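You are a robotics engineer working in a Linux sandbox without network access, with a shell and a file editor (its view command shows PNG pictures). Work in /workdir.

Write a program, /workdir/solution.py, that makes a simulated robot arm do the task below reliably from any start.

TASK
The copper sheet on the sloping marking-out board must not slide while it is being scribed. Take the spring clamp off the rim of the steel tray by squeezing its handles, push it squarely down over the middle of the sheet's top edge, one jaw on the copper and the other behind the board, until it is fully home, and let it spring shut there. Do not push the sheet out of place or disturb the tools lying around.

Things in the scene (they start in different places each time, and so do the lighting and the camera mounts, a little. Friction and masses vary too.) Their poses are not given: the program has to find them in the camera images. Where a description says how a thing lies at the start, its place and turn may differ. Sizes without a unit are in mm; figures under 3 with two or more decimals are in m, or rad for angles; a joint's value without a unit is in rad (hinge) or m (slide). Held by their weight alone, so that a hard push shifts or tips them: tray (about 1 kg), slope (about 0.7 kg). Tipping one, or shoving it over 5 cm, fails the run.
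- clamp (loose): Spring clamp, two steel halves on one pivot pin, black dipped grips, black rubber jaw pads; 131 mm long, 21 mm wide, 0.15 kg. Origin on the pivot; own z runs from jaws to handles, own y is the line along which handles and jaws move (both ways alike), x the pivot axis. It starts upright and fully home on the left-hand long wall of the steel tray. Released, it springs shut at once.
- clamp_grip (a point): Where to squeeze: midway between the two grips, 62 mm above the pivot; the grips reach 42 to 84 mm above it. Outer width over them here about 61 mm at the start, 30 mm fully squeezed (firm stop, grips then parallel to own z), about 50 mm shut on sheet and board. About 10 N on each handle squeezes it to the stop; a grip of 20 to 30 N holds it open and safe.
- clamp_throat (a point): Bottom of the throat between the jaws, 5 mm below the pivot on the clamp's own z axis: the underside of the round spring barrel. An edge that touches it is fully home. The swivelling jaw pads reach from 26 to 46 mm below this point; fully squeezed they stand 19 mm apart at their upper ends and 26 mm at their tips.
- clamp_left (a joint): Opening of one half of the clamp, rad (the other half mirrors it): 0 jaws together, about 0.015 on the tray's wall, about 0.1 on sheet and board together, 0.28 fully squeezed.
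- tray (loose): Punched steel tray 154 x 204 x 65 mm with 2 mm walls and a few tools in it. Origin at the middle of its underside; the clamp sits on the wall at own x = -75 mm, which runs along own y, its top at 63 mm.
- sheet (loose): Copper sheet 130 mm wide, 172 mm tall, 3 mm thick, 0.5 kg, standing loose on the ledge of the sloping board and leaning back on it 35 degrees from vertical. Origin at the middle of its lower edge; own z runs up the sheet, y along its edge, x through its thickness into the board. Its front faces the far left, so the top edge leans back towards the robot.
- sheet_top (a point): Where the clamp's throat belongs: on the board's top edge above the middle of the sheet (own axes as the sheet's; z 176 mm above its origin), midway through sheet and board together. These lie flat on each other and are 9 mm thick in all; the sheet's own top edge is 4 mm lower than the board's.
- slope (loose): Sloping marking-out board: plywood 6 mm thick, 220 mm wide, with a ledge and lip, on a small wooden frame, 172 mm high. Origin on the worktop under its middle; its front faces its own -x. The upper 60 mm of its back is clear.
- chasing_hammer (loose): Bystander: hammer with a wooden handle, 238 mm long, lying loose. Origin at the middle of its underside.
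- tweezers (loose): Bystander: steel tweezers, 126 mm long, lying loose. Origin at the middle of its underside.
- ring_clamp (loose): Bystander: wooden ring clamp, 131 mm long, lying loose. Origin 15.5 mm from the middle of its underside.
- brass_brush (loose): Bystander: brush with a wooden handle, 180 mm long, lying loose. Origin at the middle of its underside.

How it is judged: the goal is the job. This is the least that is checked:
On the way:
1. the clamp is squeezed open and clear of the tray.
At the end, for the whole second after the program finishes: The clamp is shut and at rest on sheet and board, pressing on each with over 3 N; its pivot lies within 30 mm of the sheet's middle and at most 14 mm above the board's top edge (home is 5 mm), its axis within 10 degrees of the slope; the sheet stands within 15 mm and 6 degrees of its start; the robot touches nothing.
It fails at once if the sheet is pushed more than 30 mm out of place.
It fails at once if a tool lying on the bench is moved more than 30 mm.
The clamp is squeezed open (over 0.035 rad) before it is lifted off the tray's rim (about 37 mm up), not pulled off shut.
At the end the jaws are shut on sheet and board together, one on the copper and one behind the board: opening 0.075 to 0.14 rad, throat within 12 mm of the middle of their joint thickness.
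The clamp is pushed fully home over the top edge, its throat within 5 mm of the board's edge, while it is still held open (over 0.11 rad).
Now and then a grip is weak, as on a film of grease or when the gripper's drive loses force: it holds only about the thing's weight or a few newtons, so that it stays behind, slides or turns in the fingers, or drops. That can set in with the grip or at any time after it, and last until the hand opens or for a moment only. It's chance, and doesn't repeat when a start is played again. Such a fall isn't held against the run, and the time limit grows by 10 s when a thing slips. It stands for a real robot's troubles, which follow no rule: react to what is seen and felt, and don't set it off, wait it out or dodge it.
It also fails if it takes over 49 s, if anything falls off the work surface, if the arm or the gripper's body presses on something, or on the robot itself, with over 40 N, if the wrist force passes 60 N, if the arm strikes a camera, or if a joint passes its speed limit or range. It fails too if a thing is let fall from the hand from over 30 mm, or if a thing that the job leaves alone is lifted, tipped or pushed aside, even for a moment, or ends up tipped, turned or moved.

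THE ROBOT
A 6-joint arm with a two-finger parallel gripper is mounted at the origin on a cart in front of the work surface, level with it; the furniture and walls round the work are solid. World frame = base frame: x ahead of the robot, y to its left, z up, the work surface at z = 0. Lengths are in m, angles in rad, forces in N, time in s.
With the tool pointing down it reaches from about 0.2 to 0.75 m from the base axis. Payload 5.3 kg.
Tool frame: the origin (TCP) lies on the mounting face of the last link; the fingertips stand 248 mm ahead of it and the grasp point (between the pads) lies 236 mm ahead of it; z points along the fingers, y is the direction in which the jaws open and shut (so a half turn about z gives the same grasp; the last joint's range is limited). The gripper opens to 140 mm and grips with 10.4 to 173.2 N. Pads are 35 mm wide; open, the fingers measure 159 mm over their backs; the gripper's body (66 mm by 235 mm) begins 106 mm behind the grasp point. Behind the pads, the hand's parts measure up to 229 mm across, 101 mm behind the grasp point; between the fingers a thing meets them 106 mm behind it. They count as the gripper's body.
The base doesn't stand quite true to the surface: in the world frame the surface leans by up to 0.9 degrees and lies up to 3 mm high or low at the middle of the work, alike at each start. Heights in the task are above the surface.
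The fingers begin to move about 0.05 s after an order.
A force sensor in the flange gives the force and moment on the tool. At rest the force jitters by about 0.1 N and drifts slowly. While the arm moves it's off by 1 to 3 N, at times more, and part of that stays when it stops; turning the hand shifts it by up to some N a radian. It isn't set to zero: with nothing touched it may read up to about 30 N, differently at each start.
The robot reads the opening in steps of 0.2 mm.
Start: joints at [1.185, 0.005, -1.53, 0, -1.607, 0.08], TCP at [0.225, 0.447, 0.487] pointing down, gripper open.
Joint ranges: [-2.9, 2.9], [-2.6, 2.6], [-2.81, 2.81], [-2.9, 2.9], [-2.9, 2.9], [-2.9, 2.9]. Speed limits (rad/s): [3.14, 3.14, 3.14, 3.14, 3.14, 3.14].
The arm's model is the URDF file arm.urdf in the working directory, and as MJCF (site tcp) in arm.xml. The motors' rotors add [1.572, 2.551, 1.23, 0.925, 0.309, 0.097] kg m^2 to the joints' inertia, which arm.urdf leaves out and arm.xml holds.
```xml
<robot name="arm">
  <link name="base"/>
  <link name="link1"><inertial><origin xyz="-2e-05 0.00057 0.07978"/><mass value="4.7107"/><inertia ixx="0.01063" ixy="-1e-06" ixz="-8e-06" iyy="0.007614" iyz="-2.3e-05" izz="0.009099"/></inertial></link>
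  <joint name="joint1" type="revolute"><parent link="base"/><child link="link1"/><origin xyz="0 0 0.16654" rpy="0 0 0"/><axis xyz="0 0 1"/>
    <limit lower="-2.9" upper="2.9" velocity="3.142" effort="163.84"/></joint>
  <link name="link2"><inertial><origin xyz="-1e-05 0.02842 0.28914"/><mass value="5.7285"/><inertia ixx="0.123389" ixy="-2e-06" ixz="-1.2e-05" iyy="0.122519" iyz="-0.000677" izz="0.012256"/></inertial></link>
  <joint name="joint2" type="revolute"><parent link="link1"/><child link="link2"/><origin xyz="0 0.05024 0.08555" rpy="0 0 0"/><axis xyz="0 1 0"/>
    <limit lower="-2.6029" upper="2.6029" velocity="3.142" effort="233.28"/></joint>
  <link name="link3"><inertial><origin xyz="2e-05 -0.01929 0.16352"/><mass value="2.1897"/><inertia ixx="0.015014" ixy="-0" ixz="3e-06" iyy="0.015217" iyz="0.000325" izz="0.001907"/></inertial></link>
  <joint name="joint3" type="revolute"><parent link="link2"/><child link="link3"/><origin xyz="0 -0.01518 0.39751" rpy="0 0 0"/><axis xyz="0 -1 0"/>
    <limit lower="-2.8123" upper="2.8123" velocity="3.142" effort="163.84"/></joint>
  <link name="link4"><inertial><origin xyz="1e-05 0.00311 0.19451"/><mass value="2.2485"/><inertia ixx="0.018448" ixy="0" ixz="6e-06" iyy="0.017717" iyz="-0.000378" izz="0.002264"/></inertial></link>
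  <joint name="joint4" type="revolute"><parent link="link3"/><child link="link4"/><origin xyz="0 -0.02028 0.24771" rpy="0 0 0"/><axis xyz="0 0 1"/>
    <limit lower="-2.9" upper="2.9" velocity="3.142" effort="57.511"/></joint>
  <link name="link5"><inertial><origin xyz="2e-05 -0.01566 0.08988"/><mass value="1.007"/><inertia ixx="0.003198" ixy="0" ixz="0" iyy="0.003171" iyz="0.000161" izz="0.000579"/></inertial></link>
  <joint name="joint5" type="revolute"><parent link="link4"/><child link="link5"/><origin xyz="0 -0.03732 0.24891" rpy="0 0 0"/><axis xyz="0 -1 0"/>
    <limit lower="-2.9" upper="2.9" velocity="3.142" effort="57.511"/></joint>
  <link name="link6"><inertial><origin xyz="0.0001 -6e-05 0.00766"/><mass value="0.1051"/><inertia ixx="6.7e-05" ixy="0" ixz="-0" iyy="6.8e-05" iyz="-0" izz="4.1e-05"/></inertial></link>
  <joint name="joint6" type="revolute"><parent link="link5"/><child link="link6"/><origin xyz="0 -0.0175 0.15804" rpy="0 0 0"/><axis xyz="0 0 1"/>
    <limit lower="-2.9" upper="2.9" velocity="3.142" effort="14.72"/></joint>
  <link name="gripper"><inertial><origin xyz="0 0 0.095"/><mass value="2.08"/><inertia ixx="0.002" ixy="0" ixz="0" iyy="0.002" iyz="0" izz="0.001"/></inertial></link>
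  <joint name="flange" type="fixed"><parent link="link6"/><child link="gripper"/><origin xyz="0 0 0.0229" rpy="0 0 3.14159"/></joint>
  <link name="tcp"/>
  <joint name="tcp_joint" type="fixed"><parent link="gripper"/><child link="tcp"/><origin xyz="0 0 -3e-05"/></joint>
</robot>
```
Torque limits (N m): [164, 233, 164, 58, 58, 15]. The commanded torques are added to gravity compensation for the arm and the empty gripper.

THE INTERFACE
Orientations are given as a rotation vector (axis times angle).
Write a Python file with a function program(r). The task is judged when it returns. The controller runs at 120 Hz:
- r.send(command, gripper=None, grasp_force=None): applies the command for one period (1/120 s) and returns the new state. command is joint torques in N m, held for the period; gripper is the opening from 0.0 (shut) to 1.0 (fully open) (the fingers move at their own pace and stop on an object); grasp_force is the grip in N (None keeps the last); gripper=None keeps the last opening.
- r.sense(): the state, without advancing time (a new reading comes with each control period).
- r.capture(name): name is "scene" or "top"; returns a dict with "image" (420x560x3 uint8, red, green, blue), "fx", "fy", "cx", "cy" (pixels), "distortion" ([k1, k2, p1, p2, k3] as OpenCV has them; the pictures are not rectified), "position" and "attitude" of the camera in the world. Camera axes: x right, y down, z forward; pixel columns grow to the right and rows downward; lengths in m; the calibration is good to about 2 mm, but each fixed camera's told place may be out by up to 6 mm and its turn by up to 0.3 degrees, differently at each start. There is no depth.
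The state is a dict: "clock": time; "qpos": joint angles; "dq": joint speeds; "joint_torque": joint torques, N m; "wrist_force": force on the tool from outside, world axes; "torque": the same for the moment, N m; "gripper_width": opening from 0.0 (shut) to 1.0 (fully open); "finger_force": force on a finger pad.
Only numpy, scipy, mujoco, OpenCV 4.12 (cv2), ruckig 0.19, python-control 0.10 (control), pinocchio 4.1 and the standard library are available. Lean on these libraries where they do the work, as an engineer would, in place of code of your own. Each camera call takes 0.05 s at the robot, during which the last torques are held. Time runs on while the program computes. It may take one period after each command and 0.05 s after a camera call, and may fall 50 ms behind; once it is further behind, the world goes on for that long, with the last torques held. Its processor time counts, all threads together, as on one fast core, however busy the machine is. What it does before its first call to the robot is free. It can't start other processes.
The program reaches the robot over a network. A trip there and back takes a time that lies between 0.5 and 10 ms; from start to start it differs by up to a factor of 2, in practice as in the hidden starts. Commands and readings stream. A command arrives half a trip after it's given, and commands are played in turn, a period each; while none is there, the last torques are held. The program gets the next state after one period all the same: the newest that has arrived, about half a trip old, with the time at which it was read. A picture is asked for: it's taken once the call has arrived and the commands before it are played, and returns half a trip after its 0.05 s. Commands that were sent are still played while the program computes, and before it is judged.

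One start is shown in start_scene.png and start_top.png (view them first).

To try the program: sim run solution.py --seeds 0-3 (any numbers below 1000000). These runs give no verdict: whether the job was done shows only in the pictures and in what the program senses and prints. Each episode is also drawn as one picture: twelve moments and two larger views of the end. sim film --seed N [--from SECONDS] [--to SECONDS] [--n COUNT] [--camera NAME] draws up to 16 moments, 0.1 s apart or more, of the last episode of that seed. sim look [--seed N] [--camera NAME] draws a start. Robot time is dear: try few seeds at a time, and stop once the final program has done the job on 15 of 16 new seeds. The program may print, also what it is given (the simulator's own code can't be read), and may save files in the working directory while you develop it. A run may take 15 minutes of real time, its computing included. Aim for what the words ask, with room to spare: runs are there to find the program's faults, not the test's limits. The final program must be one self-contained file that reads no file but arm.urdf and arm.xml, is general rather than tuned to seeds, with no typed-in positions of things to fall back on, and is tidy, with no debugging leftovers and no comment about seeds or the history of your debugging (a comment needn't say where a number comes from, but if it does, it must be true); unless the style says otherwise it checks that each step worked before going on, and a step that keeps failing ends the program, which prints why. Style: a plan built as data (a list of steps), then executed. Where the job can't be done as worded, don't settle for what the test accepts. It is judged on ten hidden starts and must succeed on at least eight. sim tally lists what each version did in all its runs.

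View /workdir/start_scene.png

View /workdir/start_top.png

```bash
cd /workdir; ls -la; cat arm.xml; sim --help; nproc; python -V
```

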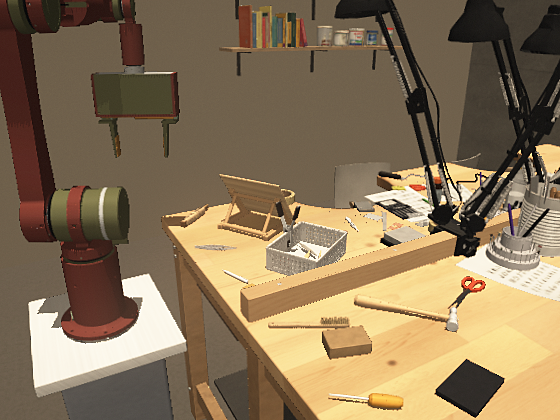

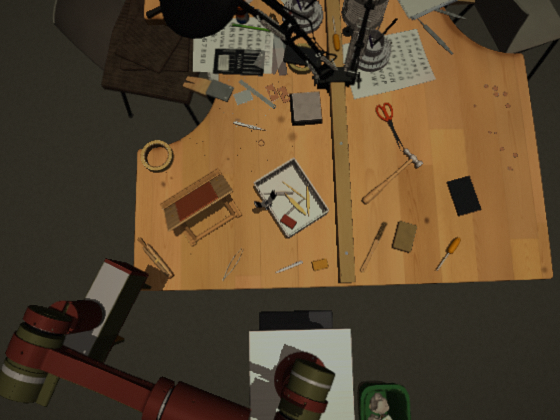

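```text
total 692
drwxr-xr-x  3 agent agent   4096 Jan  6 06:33 .
drwxr-xr-x 23 root  root    4096 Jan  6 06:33 ..
-rw-r--r--  1 agent agent   3050 Jan  1  1970 arm.urdf
-rw-r--r--  1 agent agent   2086 Jan  1  1970 arm.xml
drwxr-xr-x  2 agent agent   4096 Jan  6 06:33 pics
-rw-r--r--  1 agent agent 356787 Jan  1  1970 start_scene.png
-rw-r--r--  1 agent agent 326342 Jan  1  1970 start_top.png
<mujoco model="arm">
  <compiler angle="radian" eulerseq="XYZ"/>
  <worldbody>
    <body name="link1" pos="0 0 0.16654" euler="0 0 0">
      <joint name="joint1" axis="0 0 1" range="-2.9 2.9" armature="1.57"/>
      <inertial pos="-2e-05 0.00057 0.07978" mass="4.7107" fullinertia="0.01063 0.007614 0.009099 -1e-06 -8e-06 -2.3e-05"/>
      <body name="link2" pos="0 0.05024 0.08555" euler="0 0 0">
        <joint name="joint2" axis="0 1 0" range="-2.6029 2.6029" armature="2.55"/>
        <inertial pos="-1e-05 0.02842 0.28914" mass="5.7285" fullinertia="0.123389 0.122519 0.012256 -2e-06 -1.2e-05 -0.000677"/>
        <body name="link3" pos="0 -0.01518 0.39751" euler="0 0 0">
          <joint name="joint3" axis="0 -1 0" range="-2.8123 2.8123" armature="1.23"/>
          <inertial pos="2e-05 -0.01929 0.16352" mass="2.1897" fullinertia="0.015014 0.015217 0.001907 -0 3e-06 0.000325"/>
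          <body name="link4" pos="0 -0.02028 0.24771" euler="0 0 0">
            <joint name="joint4" axis="0 0 1" range="-2.9 2.9" armature="0.925"/>
            <inertial pos="1e-05 0.00311 0.19451" mass="2.2485" fullinertia="0.018448 0.017717 0.002264 0 6e-06 -0.000378"/>
            <body name="link5" pos="0 -0.03732 0.24891" euler="0 0 0">
              <joint name="joint5" axis="0 -1 0" range="-2.9 2.9" armature="0.309"/>
              <inertial pos="2e-05 -0.01566 0.08988" mass="1.007" fullinertia="0.003198 0.003171 0.000579 0 0 0.000161"/>
              <body name="link6" pos="0 -0.0175 0.15804" euler="0 0 0">
                <joint name="joint6" axis="0 0 1" range="-2.9 2.9" armature="0.0973"/>
                <inertial pos="0.0001 -6e-05 0.00766" mass="0.1051" fullinertia="6.7e-05 6.8e-05 4.1e-05 0 -0 -0"/>
                <body name="gripper" pos="0 0 0.0229" euler="0 0 3.14159">
                  <inertial pos="0 0 0.095" mass="2.08" diaginertia="0.002 0.002 0.001"/>
                  <site name="tcp" pos="0 0 -3e-05"/>
                </body>
              </body>
            </body>
          </body>
        </body>
      </body>
    </body>
  </worldbody>
</mujoco>usage: sim [-h] {run,look,film,tally} ...

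positional arguments:
  {run,look,film,tally}

options:
  -h, --help            show this help message and exit
4
Python 3.13.15
```

```bash
cd /workdir; for c in run look film tally; do sim $c --help; done; ls pics; pip list 2>/dev/null
cat > cap.py <<'E'
import numpy as np, pickle, time, os
def program(r):
    s=r.sense(); print(s)
    d={}
    for n in ("scene","top"):
        c=r.capture(n); d[n]=c
        print(n,{k:v for k,v in c.items() if k!='image'})
    d['top2']=r.capture('top'); d['scene2']=r.capture('scene')
    os.makedirs('caps',exist_ok=True)
    k=len(os.listdir('caps'))
    pickle.dump(d,open(f'caps/c{k}_{int(d["top"]["position"][0]*1e6)}.pkl','wb'))
    print(k)
E
time sim run cap.py --seeds 0-0; ls caps pics
```

```text
usage: sim run [-h] [--seeds SEEDS] [--film] program

positional arguments:
  program

options:
  -h, --help     show this help message and exit
  --seeds SEEDS
  --film
usage: sim look [-h] [--seed SEED] [--camera CAMERA]

options:
  -h, --help       show this help message and exit
  --seed SEED
  --camera CAMERA
usage: sim film [-h] [--seed SEED] [--from START] [--to STOP] [--n N]
                [--camera CAMERA]

options:
  -h, --help       show this help message and exit
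  --seed SEED
  --from START
  --to STOP
  --n N
  --camera CAMERA
usage: sim tally [-h] [program]

positional arguments:
  program

options:
  -h, --help  show this help message and exit
seed 0: ran (1.52 s)
  peaks (forces smoothed over 0.04 s; joint_speed as a share of its limit): {'wrist_N': 0.56, 'joint_speed': 0.0}
  printed:
    {'clock': 0.0, 'qpos': array([ 1.18518468e+00,  5.57682119e-03, -1.53018583e+00,  1.72352784e-04,
           -1.60670157e+00,  8.01469767e-02]), 'dq': array([ 9.52673426e-04, -5.50635763e-04, -1.92321720e-03, -7.97413096e-04,
           -1.58539116e-03, -6.24982218e-05]), 'joint_torque': array([-2.38367385e-01, -2.82577366e+01,  2.83807985e+01, -1.68049682e+00,
            4.05796704e-02,  1.52053541e-03]), 'wrist_force': array([  3.90213339,   6.74512128, -11.24992982]), 'torque': array([ 0.15681802, -0.21360573, -0.07313719]), 'finger_force': 0.0, 'gripper_width': 0.9996008553100499}
    scene {'fx': 449.36294940041586, 'fy': 449.36294940041586, 'cx': 281.6205021781225, 'cy': 211.70948234141275, 'distortion': array([-0.08176213,  0.        ,  0.        ,  0.        ,  0.        ]), 'position': array([-0.02416361, -0.93134916,  0.58556381]), 'attitude': array([-1.91381909,  0.51361636, -0.29081487])}
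    top {'fx': 451.2204072263539, 'fy': 451.2204072263539, 'cx': 283.48675414807894, 'cy': 209.1691684078604, 'distortion': array([-0.07301623,  0.        ,  0.        ,  0.        ,  0.        ]), 'position': array([0.28950016, 0.0770209 , 1.4162943 ]), 'attitude': array([-2.13890682,  2.13200187, -0.18959436])}
    0
1 run
caps:
c0_289500.pkl

pics:

real	0m18.962s
user	0m0.046s
sys	0m0.004s
```

```bash
cd /workdir; time sim run cap.py --seeds 1-7 | grep -v -e qpos -e '^  *-\?[0-9]' ; ls caps pics; sim look --seed 1; sim look --seed 1 --camera foo; ls pics
```

```text
seed 1: ran (1.52 s)
  peaks (forces smoothed over 0.04 s; joint_speed as a share of its limit): {'wrist_N': 0.56, 'joint_speed': 0.0}
  printed:
    scene {'fx': 449.36294940041586, 'fy': 449.36294940041586, 'cx': 281.6205021781225, 'cy': 211.70948234141275, 'distortion': array([-0.08176213,  0.        ,  0.        ,  0.        ,  0.        ]), 'position': array([-0.00796783, -0.91295237,  0.58798994]), 'attitude': array([-1.92294212,  0.49824517, -0.31765715])}
    top {'fx': 451.2204072263539, 'fy': 451.2204072263539, 'cx': 283.48675414807894, 'cy': 209.1691684078604, 'distortion': array([-0.07301623,  0.        ,  0.        ,  0.        ,  0.        ]), 'position': array([0.28923322, 0.06630939, 1.41186313]), 'attitude': array([-2.13032419,  2.16989823, -0.16794681])}
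seed 2: ran (1.52 s)
  peaks (forces smoothed over 0.04 s; joint_speed as a share of its limit): {'wrist_N': 0.56, 'joint_speed': 0.0}
  printed:
    scene {'fx': 449.36294940041586, 'fy': 449.36294940041586, 'cx': 281.6205021781225, 'cy': 211.70948234141275, 'distortion': array([-0.08176213,  0.        ,  0.        ,  0.        ,  0.        ]), 'position': array([-0.02874513, -0.93160872,  0.59420206]), 'attitude': array([-1.93231225,  0.48828861, -0.31864902])}
    top {'fx': 451.2204072263539, 'fy': 451.2204072263539, 'cx': 283.48675414807894, 'cy': 209.1691684078604, 'distortion': array([-0.07301623,  0.        ,  0.        ,  0.        ,  0.        ]), 'position': array([0.27578555, 0.05892065, 1.44089868]), 'attitude': array([-2.10311256,  2.16573364, -0.1768094 ])}
seed 3: ran (1.52 s)
  peaks (forces smoothed over 0.04 s; joint_speed as a share of its limit): {'wrist_N': 0.56, 'joint_speed': 0.0}
  printed:
    scene {'fx': 449.36294940041586, 'fy': 449.36294940041586, 'cx': 281.6205021781225, 'cy': 211.70948234141275, 'distortion': array([-0.08176213,  0.        ,  0.        ,  0.        ,  0.        ]), 'position': array([-0.01915156, -0.91991293,  0.59831853]), 'attitude': array([-1.93455542,  0.45278049, -0.32499258])}
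    top {'fx': 451.2204072263539, 'fy': 451.2204072263539, 'cx': 283.48675414807894, 'cy': 209.1691684078604, 'distortion': array([-0.07301623,  0.        ,  0.        ,  0.        ,  0.        ]), 'position': array([0.29098593, 0.05847034, 1.43567018]), 'attitude': array([-2.12896626,  2.15546763, -0.16528878])}
seed 4: ran (1.52 s)
  peaks (forces smoothed over 0.04 s; joint_speed as a share of its limit): {'wrist_N': 0.56, 'joint_speed': 0.0}
  printed:
    scene {'fx': 449.36294940041586, 'fy': 449.36294940041586, 'cx': 281.6205021781225, 'cy': 211.70948234141275, 'distortion': array([-0.08176213,  0.        ,  0.        ,  0.        ,  0.        ]), 'position': array([-0.0125529 , -0.90904975,  0.60967223]), 'attitude': array([-1.95228309,  0.49773255, -0.31561982])}
    top {'fx': 451.2204072263539, 'fy': 451.2204072263539, 'cx': 283.48675414807894, 'cy': 209.1691684078604, 'distortion': array([-0.07301623,  0.        ,  0.        ,  0.        ,  0.        ]), 'position': array([0.29139029, 0.06450013, 1.40844827]), 'attitude': array([-2.10214531,  2.16999375, -0.19641509])}
seed 5: ran (1.53 s)
  peaks (forces smoothed over 0.04 s; joint_speed as a share of its limit): {'wrist_N': 0.56, 'joint_speed': 0.0}
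  printed:
    scene {'fx': 449.36294940041586, 'fy': 449.36294940041586, 'cx': 281.6205021781225, 'cy': 211.70948234141275, 'distortion': array([-0.08176213,  0.        ,  0.        ,  0.        ,  0.        ]), 'position': array([-0.01724954, -0.9036839 ,  0.58663411]), 'attitude': array([-1.90155829,  0.51361407, -0.31900956])}
    top {'fx': 451.2204072263539, 'fy': 451.2204072263539, 'cx': 283.48675414807894, 'cy': 209.1691684078604, 'distortion': array([-0.07301623,  0.        ,  0.        ,  0.        ,  0.        ]), 'position': array([0.26610123, 0.06482601, 1.43870161]), 'attitude': array([-2.1111963 ,  2.15192587, -0.19767723])}
seed 6: ran (1.52 s)
  peaks (forces smoothed over 0.04 s; joint_speed as a share of its limit): {'wrist_N': 0.56, 'joint_speed': 0.0}
  printed:
    scene {'fx': 449.36294940041586, 'fy': 449.36294940041586, 'cx': 281.6205021781225, 'cy': 211.70948234141275, 'distortion': array([-0.08176213,  0.        ,  0.        ,  0.        ,  0.        ]), 'position': array([-0.0061933 , -0.90335829,  0.61060918]), 'attitude': array([-1.92613287,  0.51058324, -0.30152822])}
    top {'fx': 451.2204072263539, 'fy': 451.2204072263539, 'cx': 283.48675414807894, 'cy': 209.1691684078604, 'distortion': array([-0.07301623,  0.        ,  0.        ,  0.        ,  0.        ]), 'position': array([0.27389004, 0.04610659, 1.43961218]), 'attitude': array([-2.16310039,  2.11197439, -0.17537817])}
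seed 7: ran (1.53 s)
  peaks (forces smoothed over 0.04 s; joint_speed as a share of its limit): {'wrist_N': 0.56, 'joint_speed': 0.0}
  printed:
    scene {'fx': 449.36294940041586, 'fy': 449.36294940041586, 'cx': 281.6205021781225, 'cy': 211.70948234141275, 'distortion': array([-0.08176213,  0.        ,  0.        ,  0.        ,  0.        ]), 'position': array([-0.038123  , -0.92469481,  0.58262131]), 'attitude': array([-1.8936066 ,  0.52404518, -0.32690573])}
    top {'fx': 451.2204072263539, 'fy': 451.2204072263539, 'cx': 283.48675414807894, 'cy': 209.1691684078604, 'distortion': array([-0.07301623,  0.        ,  0.        ,  0.        ,  0.        ]), 'position': array([0.29052118, 0.0752195 , 1.40852984]), 'attitude': array([-2.14128308,  2.16936298, -0.19947689])}
7 run
caps:
c0_289500.pkl
c1_290985.pkl
c2_275785.pkl
c3_289233.pkl
c4_291390.pkl
c5_266101.pkl
c6_273890.pkl
c7_290521.pkl

pics:
picture: /workdir/pics/look_1.png
look_1.png

real	0m36.013s
user	0m0.052s
sys	0m0.055s
refused: cameras: scene, top
```

```bash
cd /workdir; cat > view.py <<'E'
import pickle,glob,cv2,numpy as np
fs=sorted(glob.glob('caps/*.pkl'))
for n,(x0,y0,x1,y1) in (('top',(120,120,360,300)),('scene',(150,140,390,320))):
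    ims=[]
    for f in fs:
        d=pickle.load(open(f,'rb'))
        im=d[n]['image'][y0:y1,x0:x1,::-1]
        ims.append(cv2.resize(im,None,fx=3,fy=3,interpolation=cv2.INTER_CUBIC))
    for k in range(2):
        i=ims[4*k:4*k+4]
        cv2.imwrite(f'v_{n}{k}.png',np.vstack([np.hstack(i[:2]),np.hstack(i[2:])]))
d=pickle.load(open(fs[0],'rb'))
print((d['top']['image'].astype(float)-d['top2']['image']).std(),(d['scene']['image'].astype(float)-d['scene2']['image']).std())
E
python view.py
```

View /workdir/v_top0.png

View /workdir/v_scene0.png

View /workdir/v_top1.png

View /workdir/v_scene1.png

View /workdir/pics/look_1.png

```text
1.512034283318095 1.3624674815772366
```

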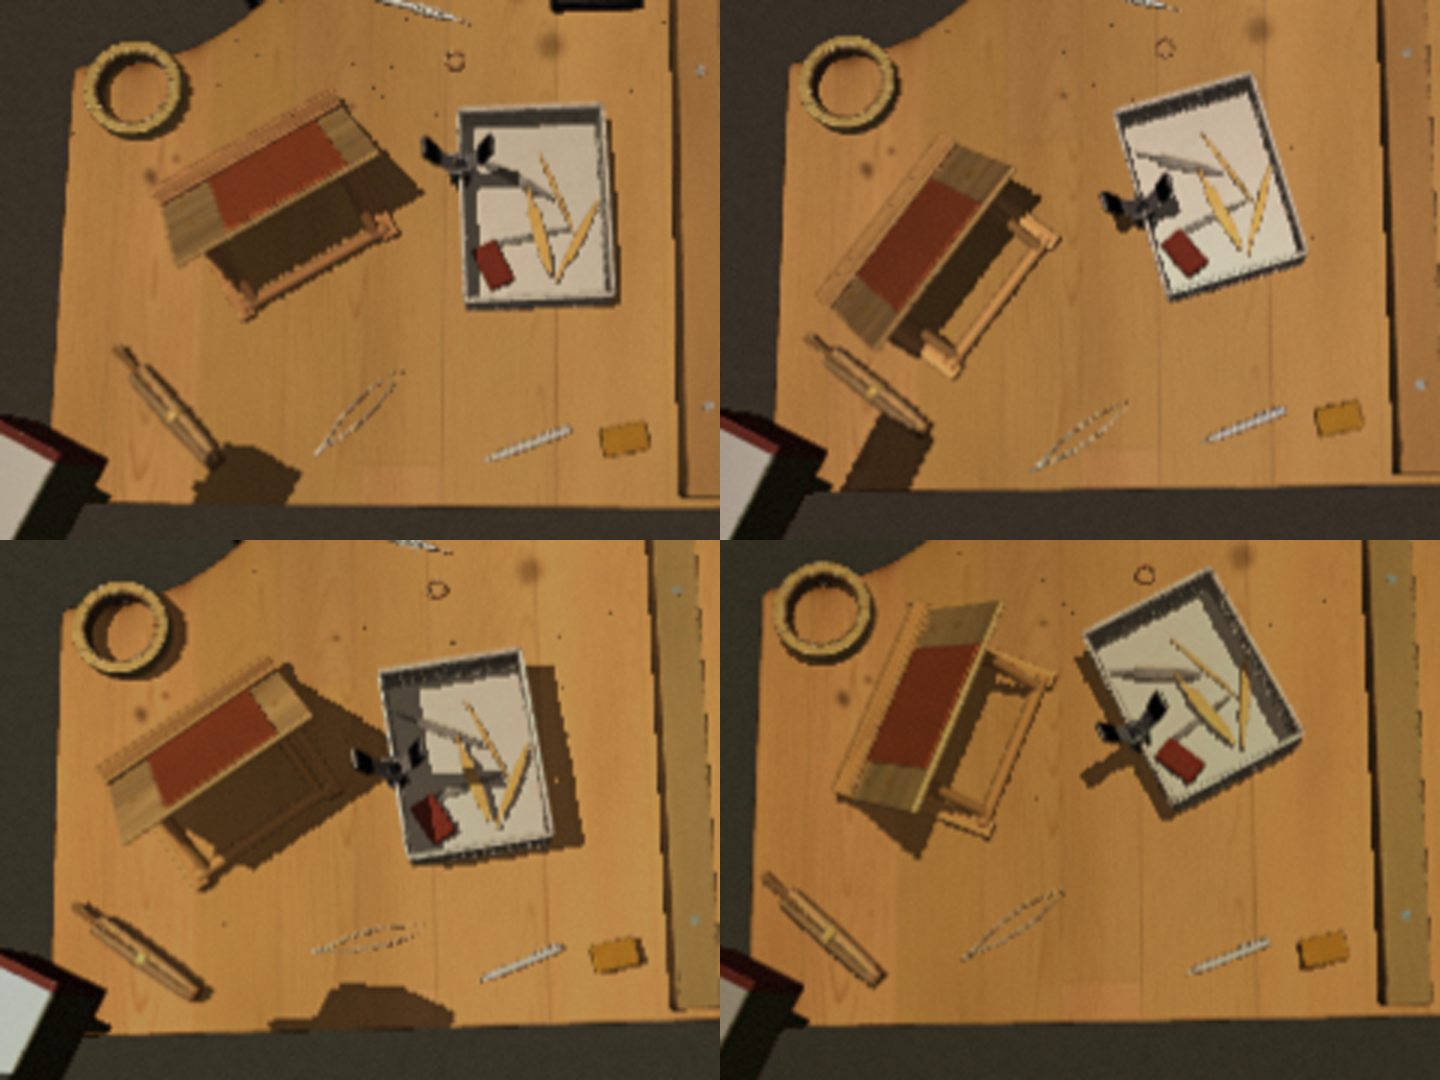

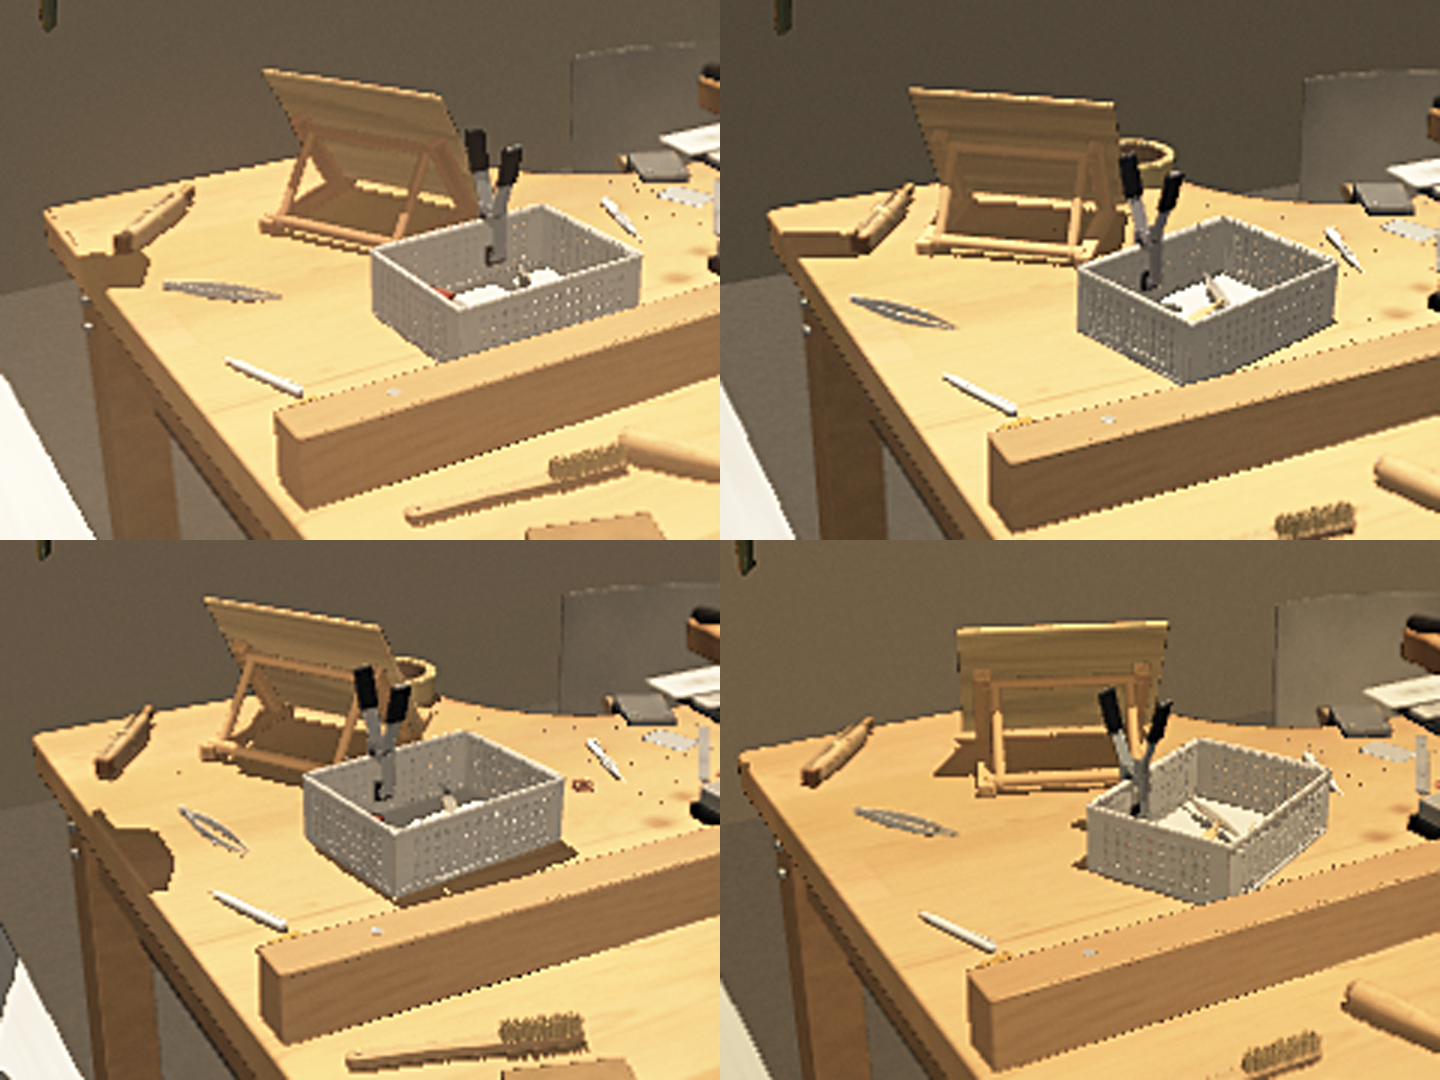

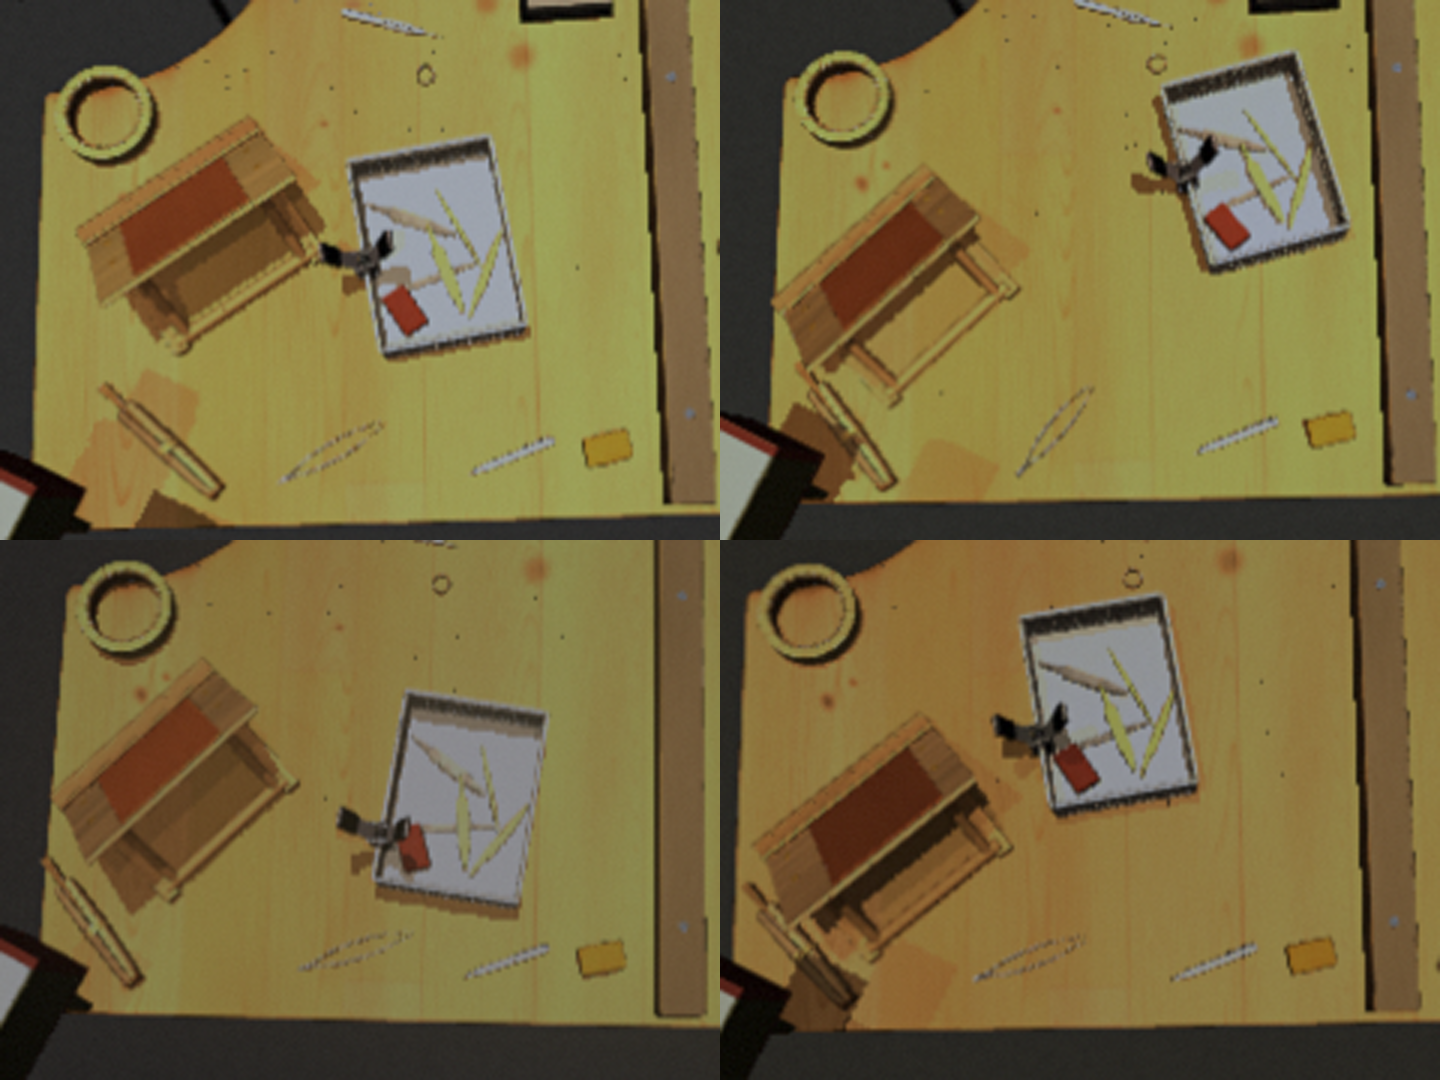

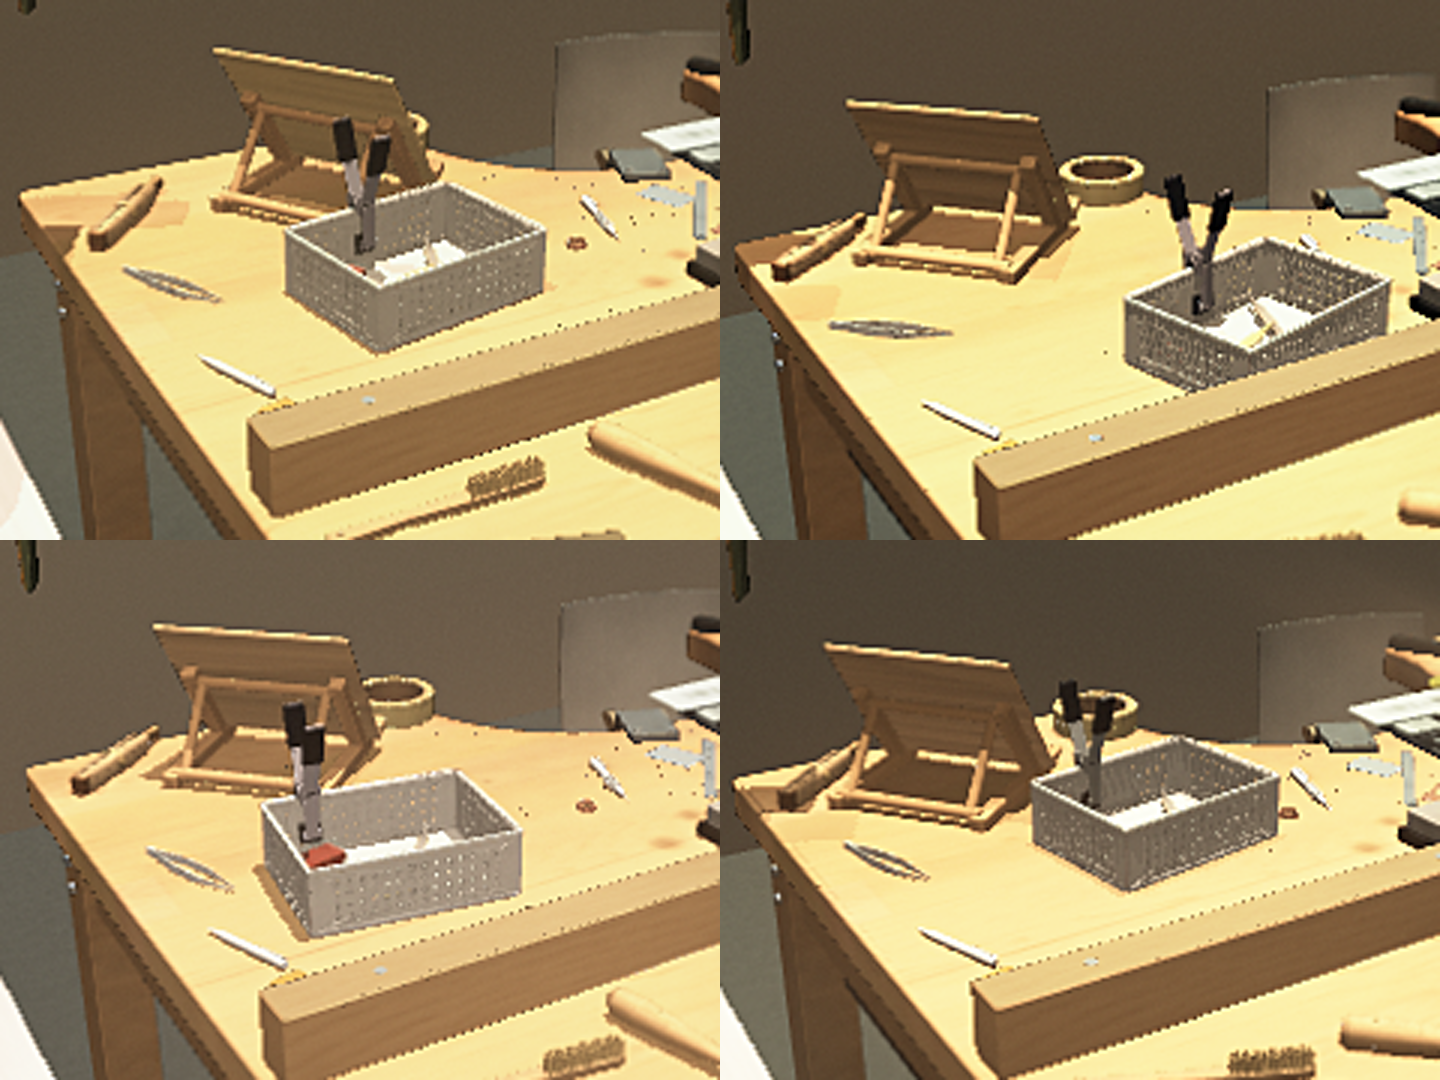

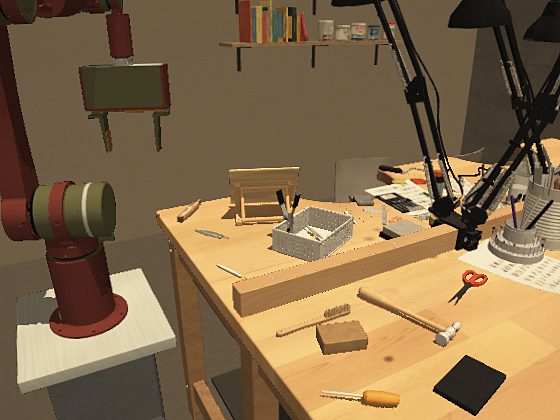

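```bash
cd /workdir; cat > lib.py <<'E'
import numpy as np, mujoco, cv2, pickle
from scipy.spatial.transform import Rotation as Rot
DT=1/120
GR=0.236
class Arm:
    def __init__(s,r):
        s.m=mujoco.MjModel.from_xml_path('arm.xml'); s.m.opt.gravity[:]=0; s.d=mujoco.MjData(s.m); s.r=r
        s.s=r.sense(); s.q=s.s['qpos'].copy(); s.v=np.zeros(6); s.I=np.zeros(6); s.log=[]; s.g=1.0; s.f=25.
    def fk(s,q):
        s.d.qpos[:]=q; mujoco.mj_kinematics(s.m,s.d); R=s.d.site_xmat[0].reshape(3,3).copy()
        return s.d.site_xpos[0]+GR*R[:,2],R
    def ik(s,p,R,q,n=30):
        q=q.copy(); J=np.zeros((6,6))
        for _ in range(n):
            p0,R0=s.fk(q); e=np.r_[p-p0,Rot.from_matrix(R@R0.T).as_rotvec()]
            if np.abs(e).max()<1e-6: break
            mujoco.mj_comPos(s.m,s.d); mujoco.mj_jac(s.m,s.d,J[:3],J[3:],p0,s.m.site_bodyid[0])
            dq=J.T@np.linalg.solve(J@J.T+1e-6*np.eye(6),e); q+=dq/max(1,np.abs(dq).max()/.3)
        return q
    def step(s,q,v,a):
        st=s.s; d=s.d; d.qpos[:]=st['qpos']; d.qvel[:]=v; mujoco.mj_forward(s.m,d)
        M=np.zeros((6,6)); mujoco.mj_fullM(s.m,M,d.qM) if hasattr(d,'qM') else mujoco.mj_fullM(s.m,d,M)
        e=q-v*DT-st['qpos']; w=28.
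        s.I+=M@e*w*w*6*DT
        tau=M@(a+w*w*e+1.6*w*(v-st['dq']))+d.qfrc_bias+s.I
        s.q=q; s.s=s.r.send(tau,gripper=s.g,grasp_force=s.f)
        s.log.append(np.r_[s.s['clock'],q,s.s['qpos'],s.s['dq'],tau,s.s['wrist_force'],s.s['torque'],s.s['gripper_width'],s.s['finger_force'],v,s.I])
    def movej(s,q1,T):
        q0=s.q.copy(); D=q1-q0; n=int(T/DT)
        for i in range(1,n+1):
            u=i/n; s.step(q0+D*(10*u**3-15*u**4+6*u**5),D*(30*u*u-60*u**3+30*u**4)/T,D*(60*u-180*u*u+120*u**3)/T/T)
    def move(s,p,R,T):
        p0,R0=s.fk(s.q); w=Rot.from_matrix(R@R0.T).as_rotvec(); n=int(T/DT); v0=np.zeros(6)
        for i in range(1,n+1):
            u=i/n; k=10*u**3-15*u**4+6*u**5
            q=s.ik(p0+k*(p-p0),Rot.from_rotvec(k*w).as_matrix()@R0,s.q,4); v=(q-s.q)/DT
            s.step(q,v,(v-v0)/DT); v0=v
    def wait(s,T):
        for _ in range(int(T/DT)): s.step(s.q,np.zeros(6),np.zeros(6))
    def snap(s):
        o={'q':s.s['qpos'].copy(),'w':s.s['gripper_width'],'t':s.s['clock']}; o['p'],o['R']=s.fk(o['q'])
        for n in('top','scene'):
            s.r.send(s.I); o[n]=s.r.capture(n); s.s=s.r.sense(); s.wait(.05)
        return o
def tool(yaw,tilt=0,az=0):
    R=Rot.from_euler('z',yaw)*Rot.from_euler('x',np.pi)
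    return (Rot.from_rotvec(tilt*np.array([np.sin(az),-np.cos(az),0]))*R).as_matrix()
E
cat > e1.py <<'E'
exec(open('lib.py').read())
def program(r):
    a=Arm(r); S=[]; a.wait(.3); S.append(a.snap())
    p,R=a.fk(a.q); print(p,R)
    y0=np.arctan2(R[1,0],R[0,0]); print(y0)
    for P,yaw,tilt,az,g in [((.42,.3,.26),y0-.5,0,0,1),((.42,.3,.26),y0-.5,.9,.6,1),((.42,.3,.26),y0-.5,.9,.6,.3),((.45,.15,.24),y0-.9,.9,.3,.5),((.45,.15,.24),y0-.9,.9,.3,0)]:
        a.g=g; a.move(np.array(P),tool(yaw,tilt,az),1.5); a.wait(.4); S.append(a.snap()); print(a.q.round(2),(a.q-a.s['qpos']).round(4))
    P=np.array(P); R=tool(yaw,tilt,az)
    for D in ([0,0,.02],[.02,0,0],[-.02,0,0],[0,0,-.02]):
        P=P+D; a.move(P,R,1.2); a.wait(.2)
    a.g=.5
    a.movej(np.array([.3,0,-1.3,0,-1.3,0]),1.5)
    a.movej(np.array([-1.35,-.1,-1.6,0,-.5,0]),2); a.wait(.3); S.append(a.snap()); print(S[-1]['p'])
    a.movej(np.array([-1.35,-.1,-1.6,0,-1.5,0]),1); a.wait(.3); S.append(a.snap()); print(S[-1]['p'])
    a.movej(np.array([-1.35,-.1,-1.6,0,-1.5,1.57]),1); a.wait(.3); S.append(a.snap())
    pickle.dump((S,np.array(a.log)),open('e1.pkl','wb'))
E
python - <<'E'
exec(open('/workdir/lib.py').read())
import os; os.chdir('/workdir'); print(mujoco.__version__)
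class F:
    def sense(s): return {'qpos':np.array([1.185,.005,-1.53,0,-1.607,.08])}
a=Arm(F()); print(a.fk(a.q), hasattr(a.d,'qM'), mujoco.mj_fullM.__doc__)
for q in ([.3,0,-1.3,0,-1.3,0],[-1.35,-.1,-1.6,0,-.5,0],[-1.35,-.1,-1.6,0,-1.5,0]): print(a.fk(np.array(q))[0])
try:
    import matplotlib; print('mpl')
except Exception as e: print(e)
E
```

```text
3.10.0
(array([0.22453795, 0.44644039, 0.25045844]), array([[ 4.49132031e-01,  8.93465385e-01, -1.53283249e-04],
       [ 8.93465306e-01, -4.49132056e-01, -3.77406060e-04],
       [-4.06043672e-04,  3.25518853e-05, -9.99999917e-01]])) True mj_fullM(m: mujoco._structs.MjModel, d: mujoco._structs.MjData, dst: typing.Annotated[numpy.typing.NDArray[numpy.float64], "[m, n]", "flags.writeable", "flags.c_contiguous"]) -> None

Convert sparse inertia matrix into full (i.e. dense) matrix.

[0.67430111 0.16667384 0.42519978]
[ 0.14375583 -0.82328959  0.50924784]
[ 0.07361657 -0.5108036   0.27000584]
mpl
```

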